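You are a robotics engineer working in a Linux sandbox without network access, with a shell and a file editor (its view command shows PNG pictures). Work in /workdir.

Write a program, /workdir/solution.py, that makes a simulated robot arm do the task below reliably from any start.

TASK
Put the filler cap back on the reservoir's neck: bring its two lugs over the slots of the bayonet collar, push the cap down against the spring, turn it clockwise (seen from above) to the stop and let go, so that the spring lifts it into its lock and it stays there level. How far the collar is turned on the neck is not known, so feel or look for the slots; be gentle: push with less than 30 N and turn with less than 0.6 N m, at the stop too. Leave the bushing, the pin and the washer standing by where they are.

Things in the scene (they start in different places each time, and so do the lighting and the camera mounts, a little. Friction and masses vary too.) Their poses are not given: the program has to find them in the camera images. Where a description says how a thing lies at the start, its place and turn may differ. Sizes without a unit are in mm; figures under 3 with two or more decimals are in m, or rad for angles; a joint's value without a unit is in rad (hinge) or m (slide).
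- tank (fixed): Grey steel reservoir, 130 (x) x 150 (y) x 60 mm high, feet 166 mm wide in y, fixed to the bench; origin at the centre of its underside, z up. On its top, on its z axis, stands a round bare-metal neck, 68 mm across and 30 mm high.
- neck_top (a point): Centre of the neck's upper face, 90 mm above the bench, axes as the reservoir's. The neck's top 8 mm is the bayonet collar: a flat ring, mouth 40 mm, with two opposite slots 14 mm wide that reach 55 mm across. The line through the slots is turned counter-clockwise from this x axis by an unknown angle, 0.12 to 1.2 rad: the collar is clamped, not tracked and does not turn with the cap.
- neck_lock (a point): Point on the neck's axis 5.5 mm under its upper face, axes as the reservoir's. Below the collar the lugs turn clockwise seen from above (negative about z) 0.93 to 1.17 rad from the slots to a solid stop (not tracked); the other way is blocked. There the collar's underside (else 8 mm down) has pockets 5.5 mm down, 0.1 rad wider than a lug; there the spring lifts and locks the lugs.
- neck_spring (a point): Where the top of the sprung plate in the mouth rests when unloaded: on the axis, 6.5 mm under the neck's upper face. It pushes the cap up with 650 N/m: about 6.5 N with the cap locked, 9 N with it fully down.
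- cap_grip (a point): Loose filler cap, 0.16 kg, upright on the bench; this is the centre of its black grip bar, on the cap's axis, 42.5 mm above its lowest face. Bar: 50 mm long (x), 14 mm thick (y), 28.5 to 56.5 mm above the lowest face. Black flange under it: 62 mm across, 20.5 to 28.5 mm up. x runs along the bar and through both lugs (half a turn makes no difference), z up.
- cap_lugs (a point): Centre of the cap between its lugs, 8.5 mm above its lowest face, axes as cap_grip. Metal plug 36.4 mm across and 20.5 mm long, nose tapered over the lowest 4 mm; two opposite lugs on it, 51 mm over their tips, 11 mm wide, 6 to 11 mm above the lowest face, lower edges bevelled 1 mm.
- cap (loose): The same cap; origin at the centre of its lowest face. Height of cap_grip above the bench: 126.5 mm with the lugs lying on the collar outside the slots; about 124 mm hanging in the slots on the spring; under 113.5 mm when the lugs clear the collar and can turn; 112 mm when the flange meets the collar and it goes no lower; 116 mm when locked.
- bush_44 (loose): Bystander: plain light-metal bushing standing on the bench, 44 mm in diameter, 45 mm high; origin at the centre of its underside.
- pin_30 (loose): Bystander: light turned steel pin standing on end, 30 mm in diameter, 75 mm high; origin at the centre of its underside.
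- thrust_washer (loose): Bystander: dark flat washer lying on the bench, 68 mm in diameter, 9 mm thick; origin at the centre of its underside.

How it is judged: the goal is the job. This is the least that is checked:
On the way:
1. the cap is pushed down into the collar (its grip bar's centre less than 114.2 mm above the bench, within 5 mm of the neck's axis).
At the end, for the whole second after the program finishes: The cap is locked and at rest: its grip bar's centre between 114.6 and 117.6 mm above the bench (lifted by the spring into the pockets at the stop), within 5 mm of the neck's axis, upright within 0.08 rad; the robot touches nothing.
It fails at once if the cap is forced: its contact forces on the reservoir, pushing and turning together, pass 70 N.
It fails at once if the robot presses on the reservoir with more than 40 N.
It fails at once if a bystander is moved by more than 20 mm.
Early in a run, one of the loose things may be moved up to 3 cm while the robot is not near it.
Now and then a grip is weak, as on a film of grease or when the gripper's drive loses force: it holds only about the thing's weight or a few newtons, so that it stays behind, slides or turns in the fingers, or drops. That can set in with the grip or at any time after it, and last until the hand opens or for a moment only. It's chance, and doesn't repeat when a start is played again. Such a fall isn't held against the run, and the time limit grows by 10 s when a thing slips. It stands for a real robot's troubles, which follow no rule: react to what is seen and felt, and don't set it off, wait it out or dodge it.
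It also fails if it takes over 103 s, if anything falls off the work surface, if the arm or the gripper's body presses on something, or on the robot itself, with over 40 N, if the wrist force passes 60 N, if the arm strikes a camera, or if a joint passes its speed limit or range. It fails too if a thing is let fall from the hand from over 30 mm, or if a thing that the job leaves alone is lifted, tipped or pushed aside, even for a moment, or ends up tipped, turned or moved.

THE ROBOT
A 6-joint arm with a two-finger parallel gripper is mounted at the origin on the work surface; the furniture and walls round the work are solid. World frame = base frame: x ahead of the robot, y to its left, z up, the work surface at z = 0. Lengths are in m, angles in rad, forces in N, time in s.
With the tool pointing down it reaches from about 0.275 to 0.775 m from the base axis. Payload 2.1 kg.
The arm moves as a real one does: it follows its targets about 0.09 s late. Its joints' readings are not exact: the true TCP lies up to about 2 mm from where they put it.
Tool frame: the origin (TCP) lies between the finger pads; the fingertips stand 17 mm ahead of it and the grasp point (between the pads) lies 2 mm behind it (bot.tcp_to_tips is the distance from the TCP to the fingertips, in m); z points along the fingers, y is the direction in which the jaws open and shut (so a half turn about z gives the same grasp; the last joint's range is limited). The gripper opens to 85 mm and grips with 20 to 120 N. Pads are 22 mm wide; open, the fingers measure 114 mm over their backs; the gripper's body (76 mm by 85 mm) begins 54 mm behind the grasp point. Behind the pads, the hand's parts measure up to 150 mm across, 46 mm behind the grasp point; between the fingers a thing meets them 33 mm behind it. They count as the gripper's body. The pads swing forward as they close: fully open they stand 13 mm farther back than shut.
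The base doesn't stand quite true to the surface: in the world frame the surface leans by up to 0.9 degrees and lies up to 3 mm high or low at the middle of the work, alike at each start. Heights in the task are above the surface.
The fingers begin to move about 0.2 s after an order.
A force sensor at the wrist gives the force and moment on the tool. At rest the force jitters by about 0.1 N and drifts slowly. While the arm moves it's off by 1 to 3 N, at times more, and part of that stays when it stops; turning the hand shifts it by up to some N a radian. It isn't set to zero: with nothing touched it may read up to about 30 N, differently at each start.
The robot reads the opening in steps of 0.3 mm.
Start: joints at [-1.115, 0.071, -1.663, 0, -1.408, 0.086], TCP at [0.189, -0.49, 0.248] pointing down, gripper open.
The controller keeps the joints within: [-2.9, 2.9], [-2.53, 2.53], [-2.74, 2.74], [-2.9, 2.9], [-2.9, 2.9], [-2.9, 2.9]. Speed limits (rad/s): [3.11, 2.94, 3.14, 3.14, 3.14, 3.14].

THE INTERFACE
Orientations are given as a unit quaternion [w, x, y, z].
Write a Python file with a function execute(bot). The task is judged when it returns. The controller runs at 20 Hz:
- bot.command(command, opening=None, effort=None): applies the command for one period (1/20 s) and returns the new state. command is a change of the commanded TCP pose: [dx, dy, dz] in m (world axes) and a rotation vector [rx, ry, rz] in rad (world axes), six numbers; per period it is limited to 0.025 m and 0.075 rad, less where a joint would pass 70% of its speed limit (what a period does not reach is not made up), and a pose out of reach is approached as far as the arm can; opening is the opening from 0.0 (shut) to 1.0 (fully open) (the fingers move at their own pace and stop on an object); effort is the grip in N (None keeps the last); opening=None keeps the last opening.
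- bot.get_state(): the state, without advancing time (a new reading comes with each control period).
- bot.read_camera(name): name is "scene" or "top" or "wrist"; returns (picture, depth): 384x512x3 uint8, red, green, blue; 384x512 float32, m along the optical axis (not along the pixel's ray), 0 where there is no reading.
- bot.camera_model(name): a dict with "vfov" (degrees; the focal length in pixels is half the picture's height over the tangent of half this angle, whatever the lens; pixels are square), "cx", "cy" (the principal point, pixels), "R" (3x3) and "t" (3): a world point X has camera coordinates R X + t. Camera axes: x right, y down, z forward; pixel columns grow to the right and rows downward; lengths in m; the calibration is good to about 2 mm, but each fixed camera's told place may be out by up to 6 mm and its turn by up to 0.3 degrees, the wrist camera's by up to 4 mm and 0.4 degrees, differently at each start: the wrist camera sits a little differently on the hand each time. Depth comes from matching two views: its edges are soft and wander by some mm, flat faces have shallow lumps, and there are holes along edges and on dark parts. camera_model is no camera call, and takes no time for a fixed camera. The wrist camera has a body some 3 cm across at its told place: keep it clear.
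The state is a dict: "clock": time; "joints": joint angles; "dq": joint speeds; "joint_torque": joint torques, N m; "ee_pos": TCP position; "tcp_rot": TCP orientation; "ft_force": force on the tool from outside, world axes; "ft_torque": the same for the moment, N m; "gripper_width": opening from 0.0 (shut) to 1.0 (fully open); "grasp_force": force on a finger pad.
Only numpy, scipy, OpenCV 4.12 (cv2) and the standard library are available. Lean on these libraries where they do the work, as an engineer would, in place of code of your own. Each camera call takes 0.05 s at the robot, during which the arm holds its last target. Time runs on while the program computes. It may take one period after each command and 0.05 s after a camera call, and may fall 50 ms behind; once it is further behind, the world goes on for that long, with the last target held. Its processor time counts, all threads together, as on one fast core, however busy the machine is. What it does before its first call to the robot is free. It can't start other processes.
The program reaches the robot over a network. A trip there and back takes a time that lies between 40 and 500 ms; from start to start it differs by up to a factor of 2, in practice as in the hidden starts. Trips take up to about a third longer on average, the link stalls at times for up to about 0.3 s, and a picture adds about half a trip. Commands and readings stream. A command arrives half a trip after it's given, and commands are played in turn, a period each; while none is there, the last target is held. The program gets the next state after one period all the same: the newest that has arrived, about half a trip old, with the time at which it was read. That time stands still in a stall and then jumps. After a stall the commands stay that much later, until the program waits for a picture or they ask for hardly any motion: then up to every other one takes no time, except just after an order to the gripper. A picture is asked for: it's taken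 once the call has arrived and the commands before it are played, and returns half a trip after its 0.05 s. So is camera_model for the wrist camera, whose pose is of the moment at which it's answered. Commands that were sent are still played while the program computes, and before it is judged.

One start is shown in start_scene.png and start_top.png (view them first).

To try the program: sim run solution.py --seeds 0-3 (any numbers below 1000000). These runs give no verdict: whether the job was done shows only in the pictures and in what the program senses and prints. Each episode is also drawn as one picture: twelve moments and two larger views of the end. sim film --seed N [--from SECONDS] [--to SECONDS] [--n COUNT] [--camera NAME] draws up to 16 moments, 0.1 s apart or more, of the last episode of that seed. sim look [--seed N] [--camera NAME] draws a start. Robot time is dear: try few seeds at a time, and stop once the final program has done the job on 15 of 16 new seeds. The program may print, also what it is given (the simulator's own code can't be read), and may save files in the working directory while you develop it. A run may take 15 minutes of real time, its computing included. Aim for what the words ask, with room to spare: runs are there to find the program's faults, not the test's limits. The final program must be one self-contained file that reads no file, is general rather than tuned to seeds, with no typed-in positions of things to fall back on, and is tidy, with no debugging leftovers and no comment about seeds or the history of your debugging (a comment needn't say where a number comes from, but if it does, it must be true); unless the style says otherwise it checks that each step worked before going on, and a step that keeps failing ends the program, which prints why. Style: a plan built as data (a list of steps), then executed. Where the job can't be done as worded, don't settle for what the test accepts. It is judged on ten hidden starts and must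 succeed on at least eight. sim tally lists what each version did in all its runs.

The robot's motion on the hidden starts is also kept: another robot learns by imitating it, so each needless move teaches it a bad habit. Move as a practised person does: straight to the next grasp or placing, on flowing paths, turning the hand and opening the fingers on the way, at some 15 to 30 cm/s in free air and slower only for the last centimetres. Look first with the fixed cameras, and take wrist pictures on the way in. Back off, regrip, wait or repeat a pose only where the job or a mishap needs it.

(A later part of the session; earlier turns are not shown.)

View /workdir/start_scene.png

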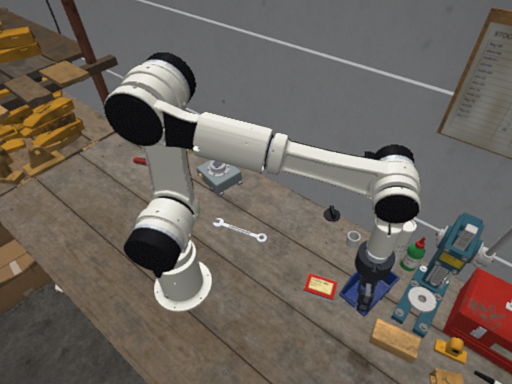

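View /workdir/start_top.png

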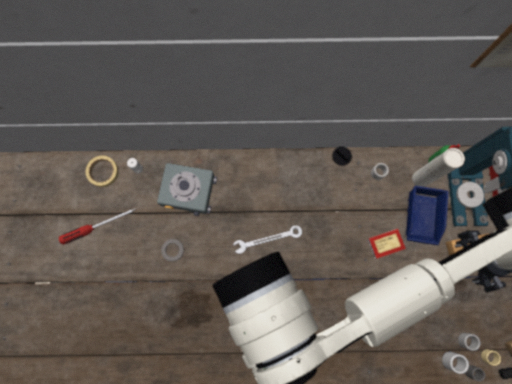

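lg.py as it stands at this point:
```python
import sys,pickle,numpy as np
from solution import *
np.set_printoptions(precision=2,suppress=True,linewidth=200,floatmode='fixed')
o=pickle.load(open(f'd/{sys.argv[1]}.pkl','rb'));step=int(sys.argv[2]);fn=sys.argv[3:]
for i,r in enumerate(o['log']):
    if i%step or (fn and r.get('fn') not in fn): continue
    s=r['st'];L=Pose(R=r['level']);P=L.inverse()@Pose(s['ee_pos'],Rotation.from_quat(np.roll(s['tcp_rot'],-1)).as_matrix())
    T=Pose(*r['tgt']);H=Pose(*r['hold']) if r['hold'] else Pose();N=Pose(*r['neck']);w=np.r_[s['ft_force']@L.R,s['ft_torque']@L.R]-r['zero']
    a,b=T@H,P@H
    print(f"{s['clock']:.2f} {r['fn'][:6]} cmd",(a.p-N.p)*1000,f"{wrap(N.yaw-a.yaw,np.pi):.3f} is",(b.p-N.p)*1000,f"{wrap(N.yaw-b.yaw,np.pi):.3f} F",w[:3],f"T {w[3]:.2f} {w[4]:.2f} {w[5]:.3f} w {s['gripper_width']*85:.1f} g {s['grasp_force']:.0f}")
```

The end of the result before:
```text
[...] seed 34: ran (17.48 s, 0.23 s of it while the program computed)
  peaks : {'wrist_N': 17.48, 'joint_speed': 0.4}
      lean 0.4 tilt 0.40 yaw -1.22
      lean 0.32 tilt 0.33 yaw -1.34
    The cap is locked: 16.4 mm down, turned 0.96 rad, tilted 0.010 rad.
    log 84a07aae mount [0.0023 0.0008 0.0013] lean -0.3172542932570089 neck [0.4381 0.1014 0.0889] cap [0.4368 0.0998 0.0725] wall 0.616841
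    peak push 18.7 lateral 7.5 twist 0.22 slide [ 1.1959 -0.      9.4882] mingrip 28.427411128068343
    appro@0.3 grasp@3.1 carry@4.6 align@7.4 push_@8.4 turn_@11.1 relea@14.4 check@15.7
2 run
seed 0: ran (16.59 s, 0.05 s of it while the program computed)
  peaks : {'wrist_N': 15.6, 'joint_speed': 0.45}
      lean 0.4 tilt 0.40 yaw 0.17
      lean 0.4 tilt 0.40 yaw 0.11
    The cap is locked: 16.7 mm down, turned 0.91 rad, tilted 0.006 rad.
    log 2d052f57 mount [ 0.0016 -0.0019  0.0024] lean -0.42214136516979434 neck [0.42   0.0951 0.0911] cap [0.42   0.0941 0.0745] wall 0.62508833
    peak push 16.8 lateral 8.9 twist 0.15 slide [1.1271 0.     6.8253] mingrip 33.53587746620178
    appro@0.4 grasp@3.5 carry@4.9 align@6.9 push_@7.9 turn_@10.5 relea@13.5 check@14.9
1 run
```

```bash
cd /workdir; python3 lg.py 2d052f57 1 turn_cap release_cap| grep -B26 -A7 -m1 releas| cut -c1-150
```

```text
12.18 turn_c cmd [ -0.85  -0.36 -20.89] 0.818 is [ -0.18   0.03 -20.27] 0.616 F [ 7.33 -0.73  8.00] T -0.77 -0.71 0.070 w 13.3 g 34
12.22 turn_c cmd [ -0.84  -0.36 -20.89] 0.850 is [ -0.16  -0.00 -20.27] 0.642 F [ 7.46 -0.93  8.33] T -0.77 -0.78 0.081 w 13.3 g 34
12.28 turn_c cmd [ -0.84  -0.36 -20.89] 0.875 is [ -0.15  -0.07 -20.28] 0.689 F [ 7.63 -0.10  8.07] T -0.78 -0.82 0.117 w 13.3 g 34
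12.33 turn_c cmd [ -0.83  -0.36 -20.89] 0.890 is [ -0.13  -0.12 -20.28] 0.736 F [ 8.54 -0.27  8.79] T -0.79 -0.87 0.138 w 13.3 g 34
12.38 turn_c cmd [ -0.82  -0.35 -20.89] 0.890 is [ -0.15  -0.17 -20.32] 0.769 F [ 8.37 -0.43  8.27] T -0.78 -0.86 0.142 w 13.3 g 34
12.43 turn_c cmd [ -0.82  -0.35 -20.89] 0.891 is [ -0.16  -0.14 -20.42] 0.811 F [ 8.60 -0.22  8.97] T -0.81 -0.85 0.155 w 13.3 g 34
12.47 turn_c cmd [ -0.81  -0.34 -20.89] 0.891 is [ -0.17  -0.10 -20.56] 0.837 F [ 8.69 -0.18  9.74] T -0.83 -0.86 0.164 w 13.3 g 35
12.53 turn_c cmd [ -0.80  -0.33 -20.89] 0.892 is [ -0.12  -0.13 -20.66] 0.861 F [ 8.29 -0.36 12.11] T -0.98 -0.82 0.166 w 13.3 g 35
12.58 turn_c cmd [ -0.80  -0.33 -20.89] 0.892 is [ -0.06  -0.17 -20.73] 0.877 F [ 7.57 -1.00 14.77] T -1.14 -0.74 0.139 w 13.3 g 35
12.63 turn_c cmd [ -0.79  -0.32 -20.87] 0.896 is [ -0.04  -0.19 -20.73] 0.884 F [ 7.04 -0.32 14.41] T -0.98 -0.65 0.175 w 13.3 g 35
12.68 turn_c cmd [ -0.79  -0.31 -20.84] 0.900 is [ -0.06  -0.21 -20.68] 0.886 F [ 7.80  0.17 12.77] T -0.81 -0.70 0.226 w 13.3 g 35
12.73 turn_c cmd [ -0.79  -0.30 -20.84] 0.904 is [ -0.05  -0.23 -20.68] 0.888 F [ 7.68  0.97 12.70] T -0.67 -0.69 0.267 w 13.3 g 35
12.78 turn_c cmd [ -0.79  -0.29 -20.84] 0.908 is [ -0.06  -0.25 -20.66] 0.889 F [ 7.82  1.31 11.87] T -0.60 -0.65 0.275 w 13.3 g 35
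12.82 turn_c cmd [ -0.79  -0.28 -20.84] 0.912 is [ -0.08  -0.25 -20.60] 0.891 F [7.91 1.41 9.79] T -0.49 -0.58 0.276 w 13.3 g 35
12.87 turn_c cmd [ -0.78  -0.27 -20.84] 0.915 is [ -0.16  -0.26 -20.53] 0.894 F [8.43 1.23 7.81] T -0.43 -0.60 0.263 w 13.3 g 34
12.92 turn_c cmd [ -0.78  -0.26 -20.84] 0.918 is [ -0.18  -0.27 -20.50] 0.898 F [8.58 1.04 7.34] T -0.42 -0.63 0.267 w 13.3 g 34
12.97 turn_c cmd [ -0.77  -0.24 -20.84] 0.921 is [ -0.18  -0.26 -20.49] 0.902 F [8.83 0.90 7.80] T -0.46 -0.64 0.258 w 13.3 g 34
13.03 turn_c cmd [ -0.76  -0.23 -20.84] 0.925 is [ -0.19  -0.27 -20.51] 0.906 F [8.65 0.68 8.11] T -0.49 -0.63 0.254 w 13.3 g 34
13.08 turn_c cmd [ -0.75  -0.22 -20.84] 0.929 is [ -0.17  -0.26 -20.52] 0.910 F [8.76 0.96 8.76] T -0.52 -0.63 0.247 w 13.3 g 34
13.11 turn_c cmd [ -0.75  -0.20 -20.84] 0.933 is [ -0.17  -0.26 -20.52] 0.911 F [8.57 1.07 8.64] T -0.53 -0.63 0.243 w 13.3 g 34
13.17 turn_c cmd [ -0.74  -0.19 -20.84] 0.935 is [ -0.16  -0.26 -20.52] 0.915 F [8.36 0.99 8.79] T -0.53 -0.62 0.252 w 13.3 g 34
13.22 turn_c cmd [ -0.73  -0.18 -20.84] 0.938 is [ -0.17  -0.25 -20.51] 0.919 F [8.37 0.77 8.40] T -0.51 -0.61 0.257 w 13.3 g 34
13.28 turn_c cmd [ -0.72  -0.17 -20.84] 0.942 is [ -0.17  -0.24 -20.51] 0.923 F [8.34 0.71 8.05] T -0.50 -0.60 0.272 w 13.3 g 34
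13.32 turn_c cmd [ -0.71  -0.16 -20.84] 0.946 is [ -0.15  -0.22 -20.51] 0.926 F [8.29 0.84 8.20] T -0.47 -0.59 0.314 w 13.3 g 34
13.38 turn_c cmd [ -0.71  -0.15 -20.84] 0.950 is [ -0.14  -0.19 -20.52] 0.930 F [8.17 1.15 8.51] T -0.50 -0.57 0.333 w 13.3 g 34
13.43 turn_c cmd [ -0.71  -0.15 -20.84] 0.927 is [ -0.11  -0.15 -20.52] 0.933 F [7.76 1.48 8.80] T -0.45 -0.58 0.379 w 13.3 g 34
13.47 releas cmd [ -0.71  -0.15 -20.84] 0.927 is [ -0.10  -0.11 -20.52] 0.936 F [7.86 1.47 8.37] T -0.43 -0.58 0.401 w 13.3 g 34
13.53 releas cmd [ -0.71  -0.15 -20.84] 0.927 is [ -0.07  -0.06 -20.51] 0.940 F [8.21 2.08 7.96] T -0.38 -0.58 0.448 w 13.3 g 34
13.57 releas cmd [ -0.71  -0.15 -20.84] 0.927 is [ -0.07  -0.03 -20.51] 0.943 F [8.16 2.04 7.97] T -0.33 -0.60 0.454 w 13.3 g 34
13.63 releas cmd [ -0.71  -0.15 -20.84] 0.927 is [ -0.02  -0.03 -20.51] 0.937 F [6.78 1.36 8.07] T -0.43 -0.31 0.213 w 13.3 g 35
13.68 releas cmd [ -0.71  -0.15 -20.84] 0.927 is [ -0.03   0.06 -20.53] 0.930 F [7.14 2.10 8.29] T -0.28 -0.35 0.194 w 13.3 g 35
13.71 releas cmd [ -0.71  -0.15 -20.84] 0.927 is [ -0.06   0.08 -20.50] 0.928 F [7.31 2.14 7.01] T -0.18 -0.35 0.210 w 13.3 g 34
13.77 releas cmd [ -0.71  -0.15 -20.84] 0.927 is [ -0.09   0.11 -20.38] 0.926 F [8.01 2.14 5.46] T -0.16 -0.38 0.217 w 13.3 g 34
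13.82 releas cmd [ -0.71  -0.15 -20.84] 0.927 is [ -0.35   0.22 -20.58] 0.926 F [2.95 4.67 0.93] T 0.53 0.71 0.240 w 15.6 g 0
```

```bash
cd /workdir; awk 'length>120' solution.py; python3 -m pyflakes solution.py 2>/dev/null; sim run solution.py --seeds 100-107 | grep -v -e printed: | sed 's/(forces smoothed.*limit)//'
```

```text
seed 100: ran (20.67 s, 0.28 s of it while the program computed)
  peaks : {'wrist_N': 18.84, 'joint_speed': 0.26}
    The cap is locked: 16.6 mm down, turned 1.18 rad, tilted 0.004 rad.
seed 101: ran (26.06 s, 0.17 s of it while the program computed)
  peaks : {'wrist_N': 18.56, 'joint_speed': 0.3}
    Step 'carry it to the neck' failed at 5.6 s: the cap has left the fingers.
    The cap is locked: 16.5 mm down, turned 1.17 rad, tilted 0.011 rad.
seed 102: ran (21.41 s, 0.09 s of it while the program computed)
  peaks : {'wrist_N': 17.46, 'joint_speed': 0.26}
    The cap is locked: 16.3 mm down, turned 1.11 rad, tilted 0.011 rad.
seed 103: ran (18.27 s, 0.13 s of it while the program computed)
  peaks : {'wrist_N': 17.18, 'joint_speed': 0.4}
    The cap is locked: 16.5 mm down, turned 1.05 rad, tilted 0.010 rad.
seed 104: ran (17.97 s)
  peaks : {'wrist_N': 18.41, 'joint_speed': 0.25}
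    The cap is locked: 16.5 mm down, turned 0.96 rad, tilted 0.007 rad.
seed 105: ran (19.59 s, 0.17 s of it while the program computed)
  peaks : {'wrist_N': 17.22, 'joint_speed': 0.25}
    The cap is locked: 16.5 mm down, turned 1.10 rad, tilted 0.008 rad.
seed 106: ran (20.36 s, 0.12 s of it while the program computed)
  peaks : {'wrist_N': 16.76, 'joint_speed': 0.26}
    The cap is locked: 16.2 mm down, turned 1.20 rad, tilted 0.003 rad.
seed 107: ran (18.37 s, 0.2 s of it while the program computed)
  peaks : {'wrist_N': 19.29, 'joint_speed': 0.31}
    The cap is locked: 16.4 mm down, turned 1.01 rad, tilted 0.002 rad.
seed 100 drawn, picture: /workdir/pics/film_87_100.png
seed 101 drawn, picture: /workdir/pics/film_87_101.png
seed 102 drawn, picture: /workdir/pics/film_87_102.png
seed 103 drawn, picture: /workdir/pics/film_87_103.png
seed 104 drawn, picture: /workdir/pics/film_87_104.png
seed 105 drawn, picture: /workdir/pics/film_87_105.png
seed 106 drawn, picture: /workdir/pics/film_87_106.png
seed 107 drawn, picture: /workdir/pics/film_87_107.png
8 run
```

```bash
cd /workdir; sim run solution.py --seeds 108-115 | grep -v -e printed: -e drawn| sed 's/(forces smoothed.*limit)//'; sim tally | tail -12; python3 - <<'E'
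import cv2,glob,numpy as np
ims=[cv2.resize(cv2.imread(sorted(glob.glob(f'pics/film_*_{s}.png'))[-1])[675:,:600],(400,300)) for s in range(100,116)]
cv2.imwrite('a.png',np.vstack([np.hstack(ims[i:i+4]) for i in range(0,16,4)]))
E
```

View /workdir/a.png

View /workdir/pics/film_87_101.png

```text
seed 108: ran (19.92 s, 0.28 s of it while the program computed)
  peaks : {'wrist_N': 17.58, 'joint_speed': 0.36}
    The cap is locked: 16.3 mm down, turned 1.03 rad, tilted 0.002 rad.
seed 109: ran (18.65 s, 0.33 s of it while the program computed)
  peaks : {'wrist_N': 21.38, 'joint_speed': 0.4}
    The cap is locked: 16.5 mm down, turned 0.98 rad, tilted 0.004 rad.
seed 110: ran (19.29 s, 0.17 s of it while the program computed)
  peaks : {'wrist_N': 18.96, 'joint_speed': 0.31}
    The cap is locked: 16.6 mm down, turned 1.08 rad, tilted 0.004 rad.
seed 111: ran (20.7 s, 0.17 s of it while the program computed)
  peaks : {'wrist_N': 17.73, 'joint_speed': 0.25}
    The cap is locked: 16.5 mm down, turned 1.14 rad, tilted 0.005 rad.
seed 112: ran (19.05 s, 0.15 s of it while the program computed)
  peaks : {'wrist_N': 18.26, 'joint_speed': 0.25}
    The cap is locked: 16.2 mm down, turned 1.00 rad, tilted 0.006 rad.
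seed 113: ran (18.32 s, 0.17 s of it while the program computed)
  peaks : {'wrist_N': 20.28, 'joint_speed': 0.26}
    The cap is locked: 16.6 mm down, turned 0.98 rad, tilted 0.013 rad.
seed 114: ran (19.44 s, 0.22 s of it while the program computed)
  peaks : {'wrist_N': 16.9, 'joint_speed': 0.29}
    The cap is locked: 16.5 mm down, turned 1.14 rad, tilted 0.004 rad.
seed 115: ran (19.35 s, 0.18 s of it while the program computed)
  peaks : {'wrist_N': 19.58, 'joint_speed': 0.25}
    The cap is locked: 16.3 mm down, turned 1.05 rad, tilted 0.006 rad.
8 run
version 4, dev.py: 3 runs, on seeds 1-3; peak wrist force 1 N, highest fall 0 mm, largest shift of a thing to be left alone 0 mm
version 5, dev.py: 3 runs, on seeds 1-3; peak wrist force 29 N, highest fall 0 mm, largest shift of a thing to be left alone 0 mm
version 6, dev.py: 4 runs, on seeds 0-3; peak wrist force 20 N, highest fall 0 mm, largest shift of a thing to be left alone 0 mm
version 7, dev.py: 2 runs, on seeds 4-5; peak wrist force 30 N, highest fall 0 mm, largest shift of a thing to be left alone 0 mm
version 8, dev.py: 4 runs, on seeds 6-9; peak wrist force 3 N, highest fall 87 mm, largest shift of a thing to be left alone 0 mm
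version 9, cap1.py: 24 runs, on seeds 6-29; peak wrist force 0 N, highest fall 0 mm, largest shift of a thing to be left alone 0 mm
version 10, dev.py: 6 runs, on seeds 6-11; peak wrist force 20 N, highest fall 63 mm, largest shift of a thing to be left alone 0 mm
version 11, dev.py: 5 runs, on seeds 7-9,12-13; peak wrist force 21 N, highest fall 63 mm, largest shift of a thing to be left alone 0 mm
version 12, dev.py: 9 runs, on seeds 12,30-37; peak wrist force 22 N, highest fall 0 mm, largest shift of a thing to be left alone 0 mm
version 13, dev.py: 3 runs, on seeds 14-15,18; peak wrist force 23 N, highest fall 0 mm, largest shift of a thing to be left alone 0 mm
version 14, dev.py: 4 runs, on seeds 0,24,33-34; peak wrist force 22 N, highest fall 0 mm, largest shift of a thing to be left alone 0 mm
version 15, solution.py as it stands: 16 runs, on seeds 100-115; peak wrist force 21 N, highest fall 0 mm, largest shift of a thing to be left alone 0 mm
```

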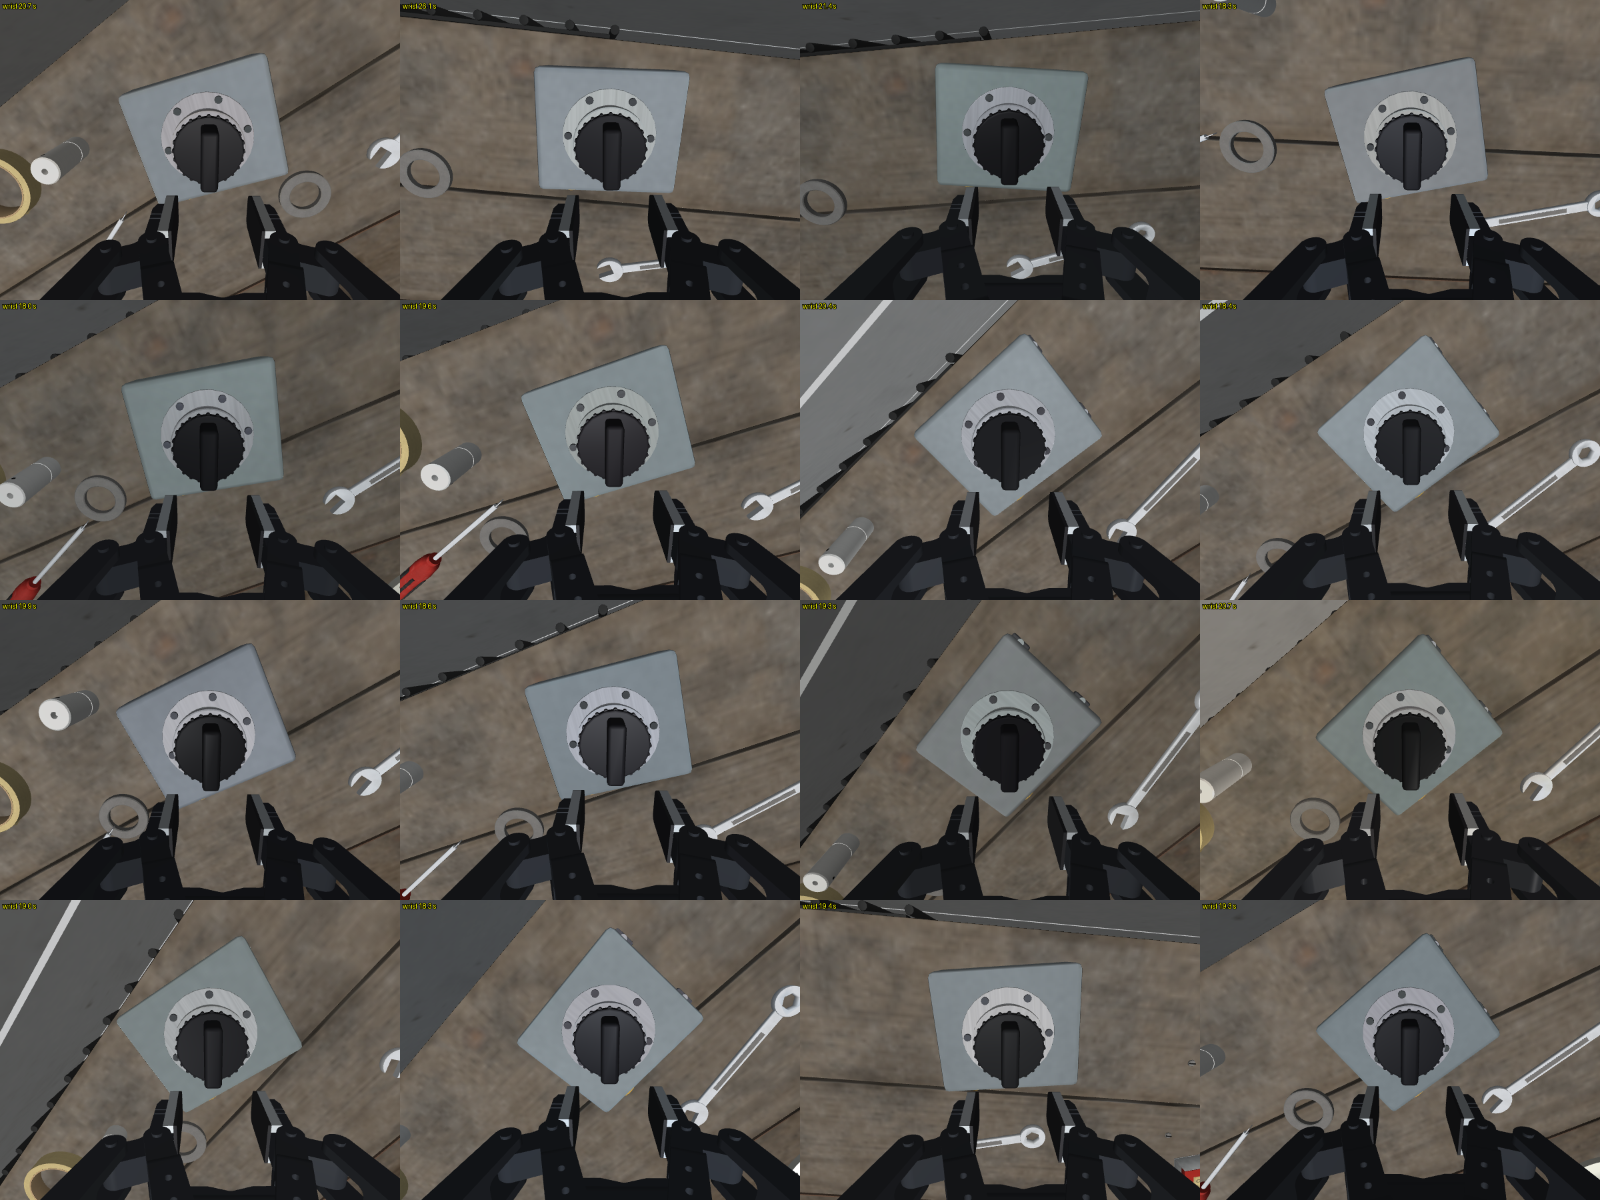

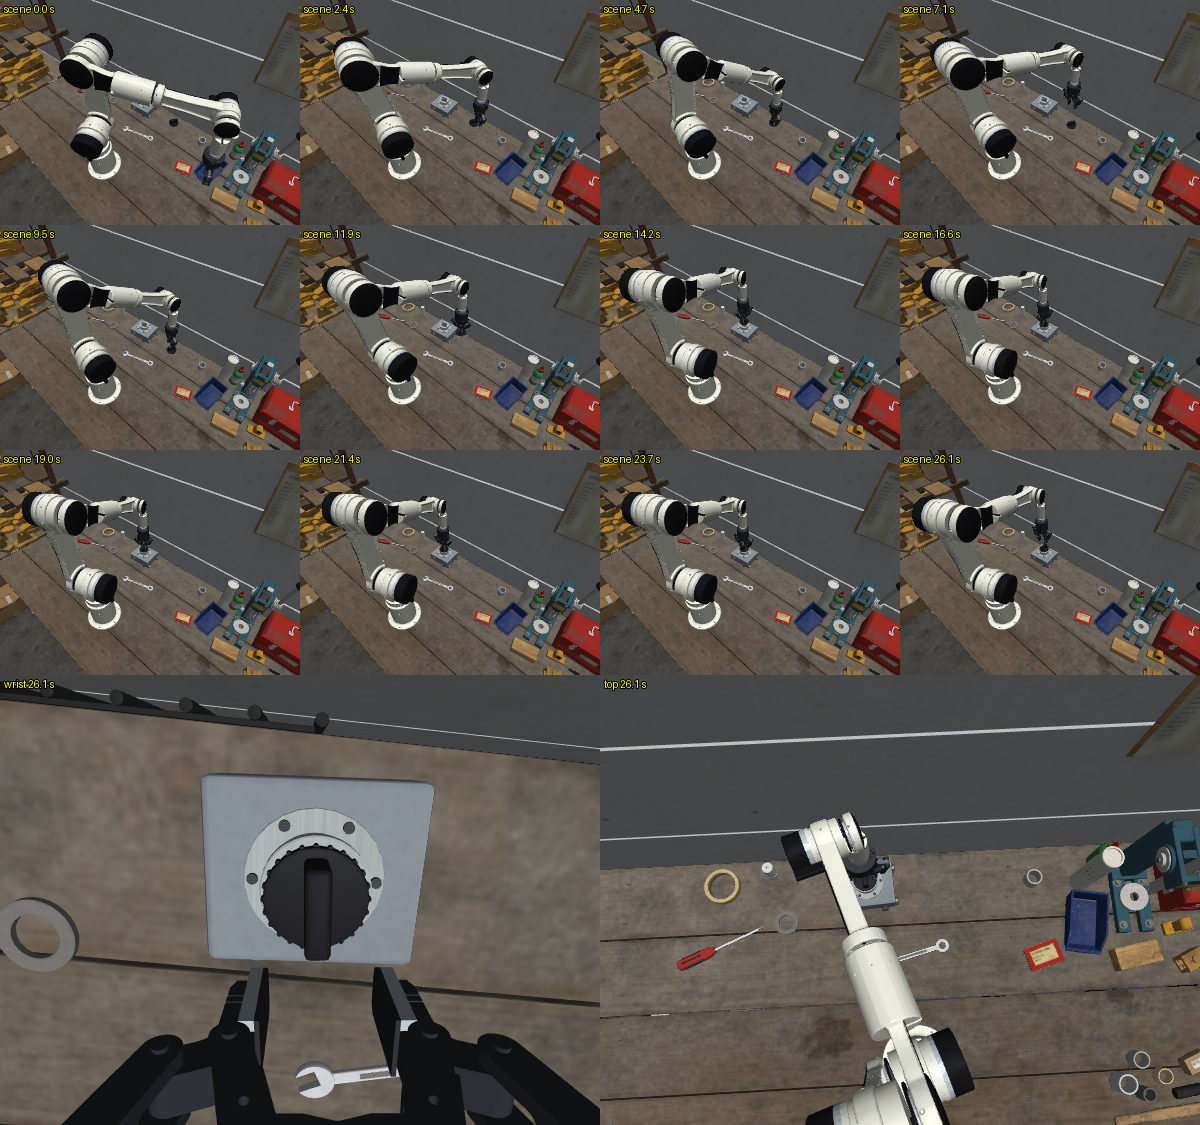

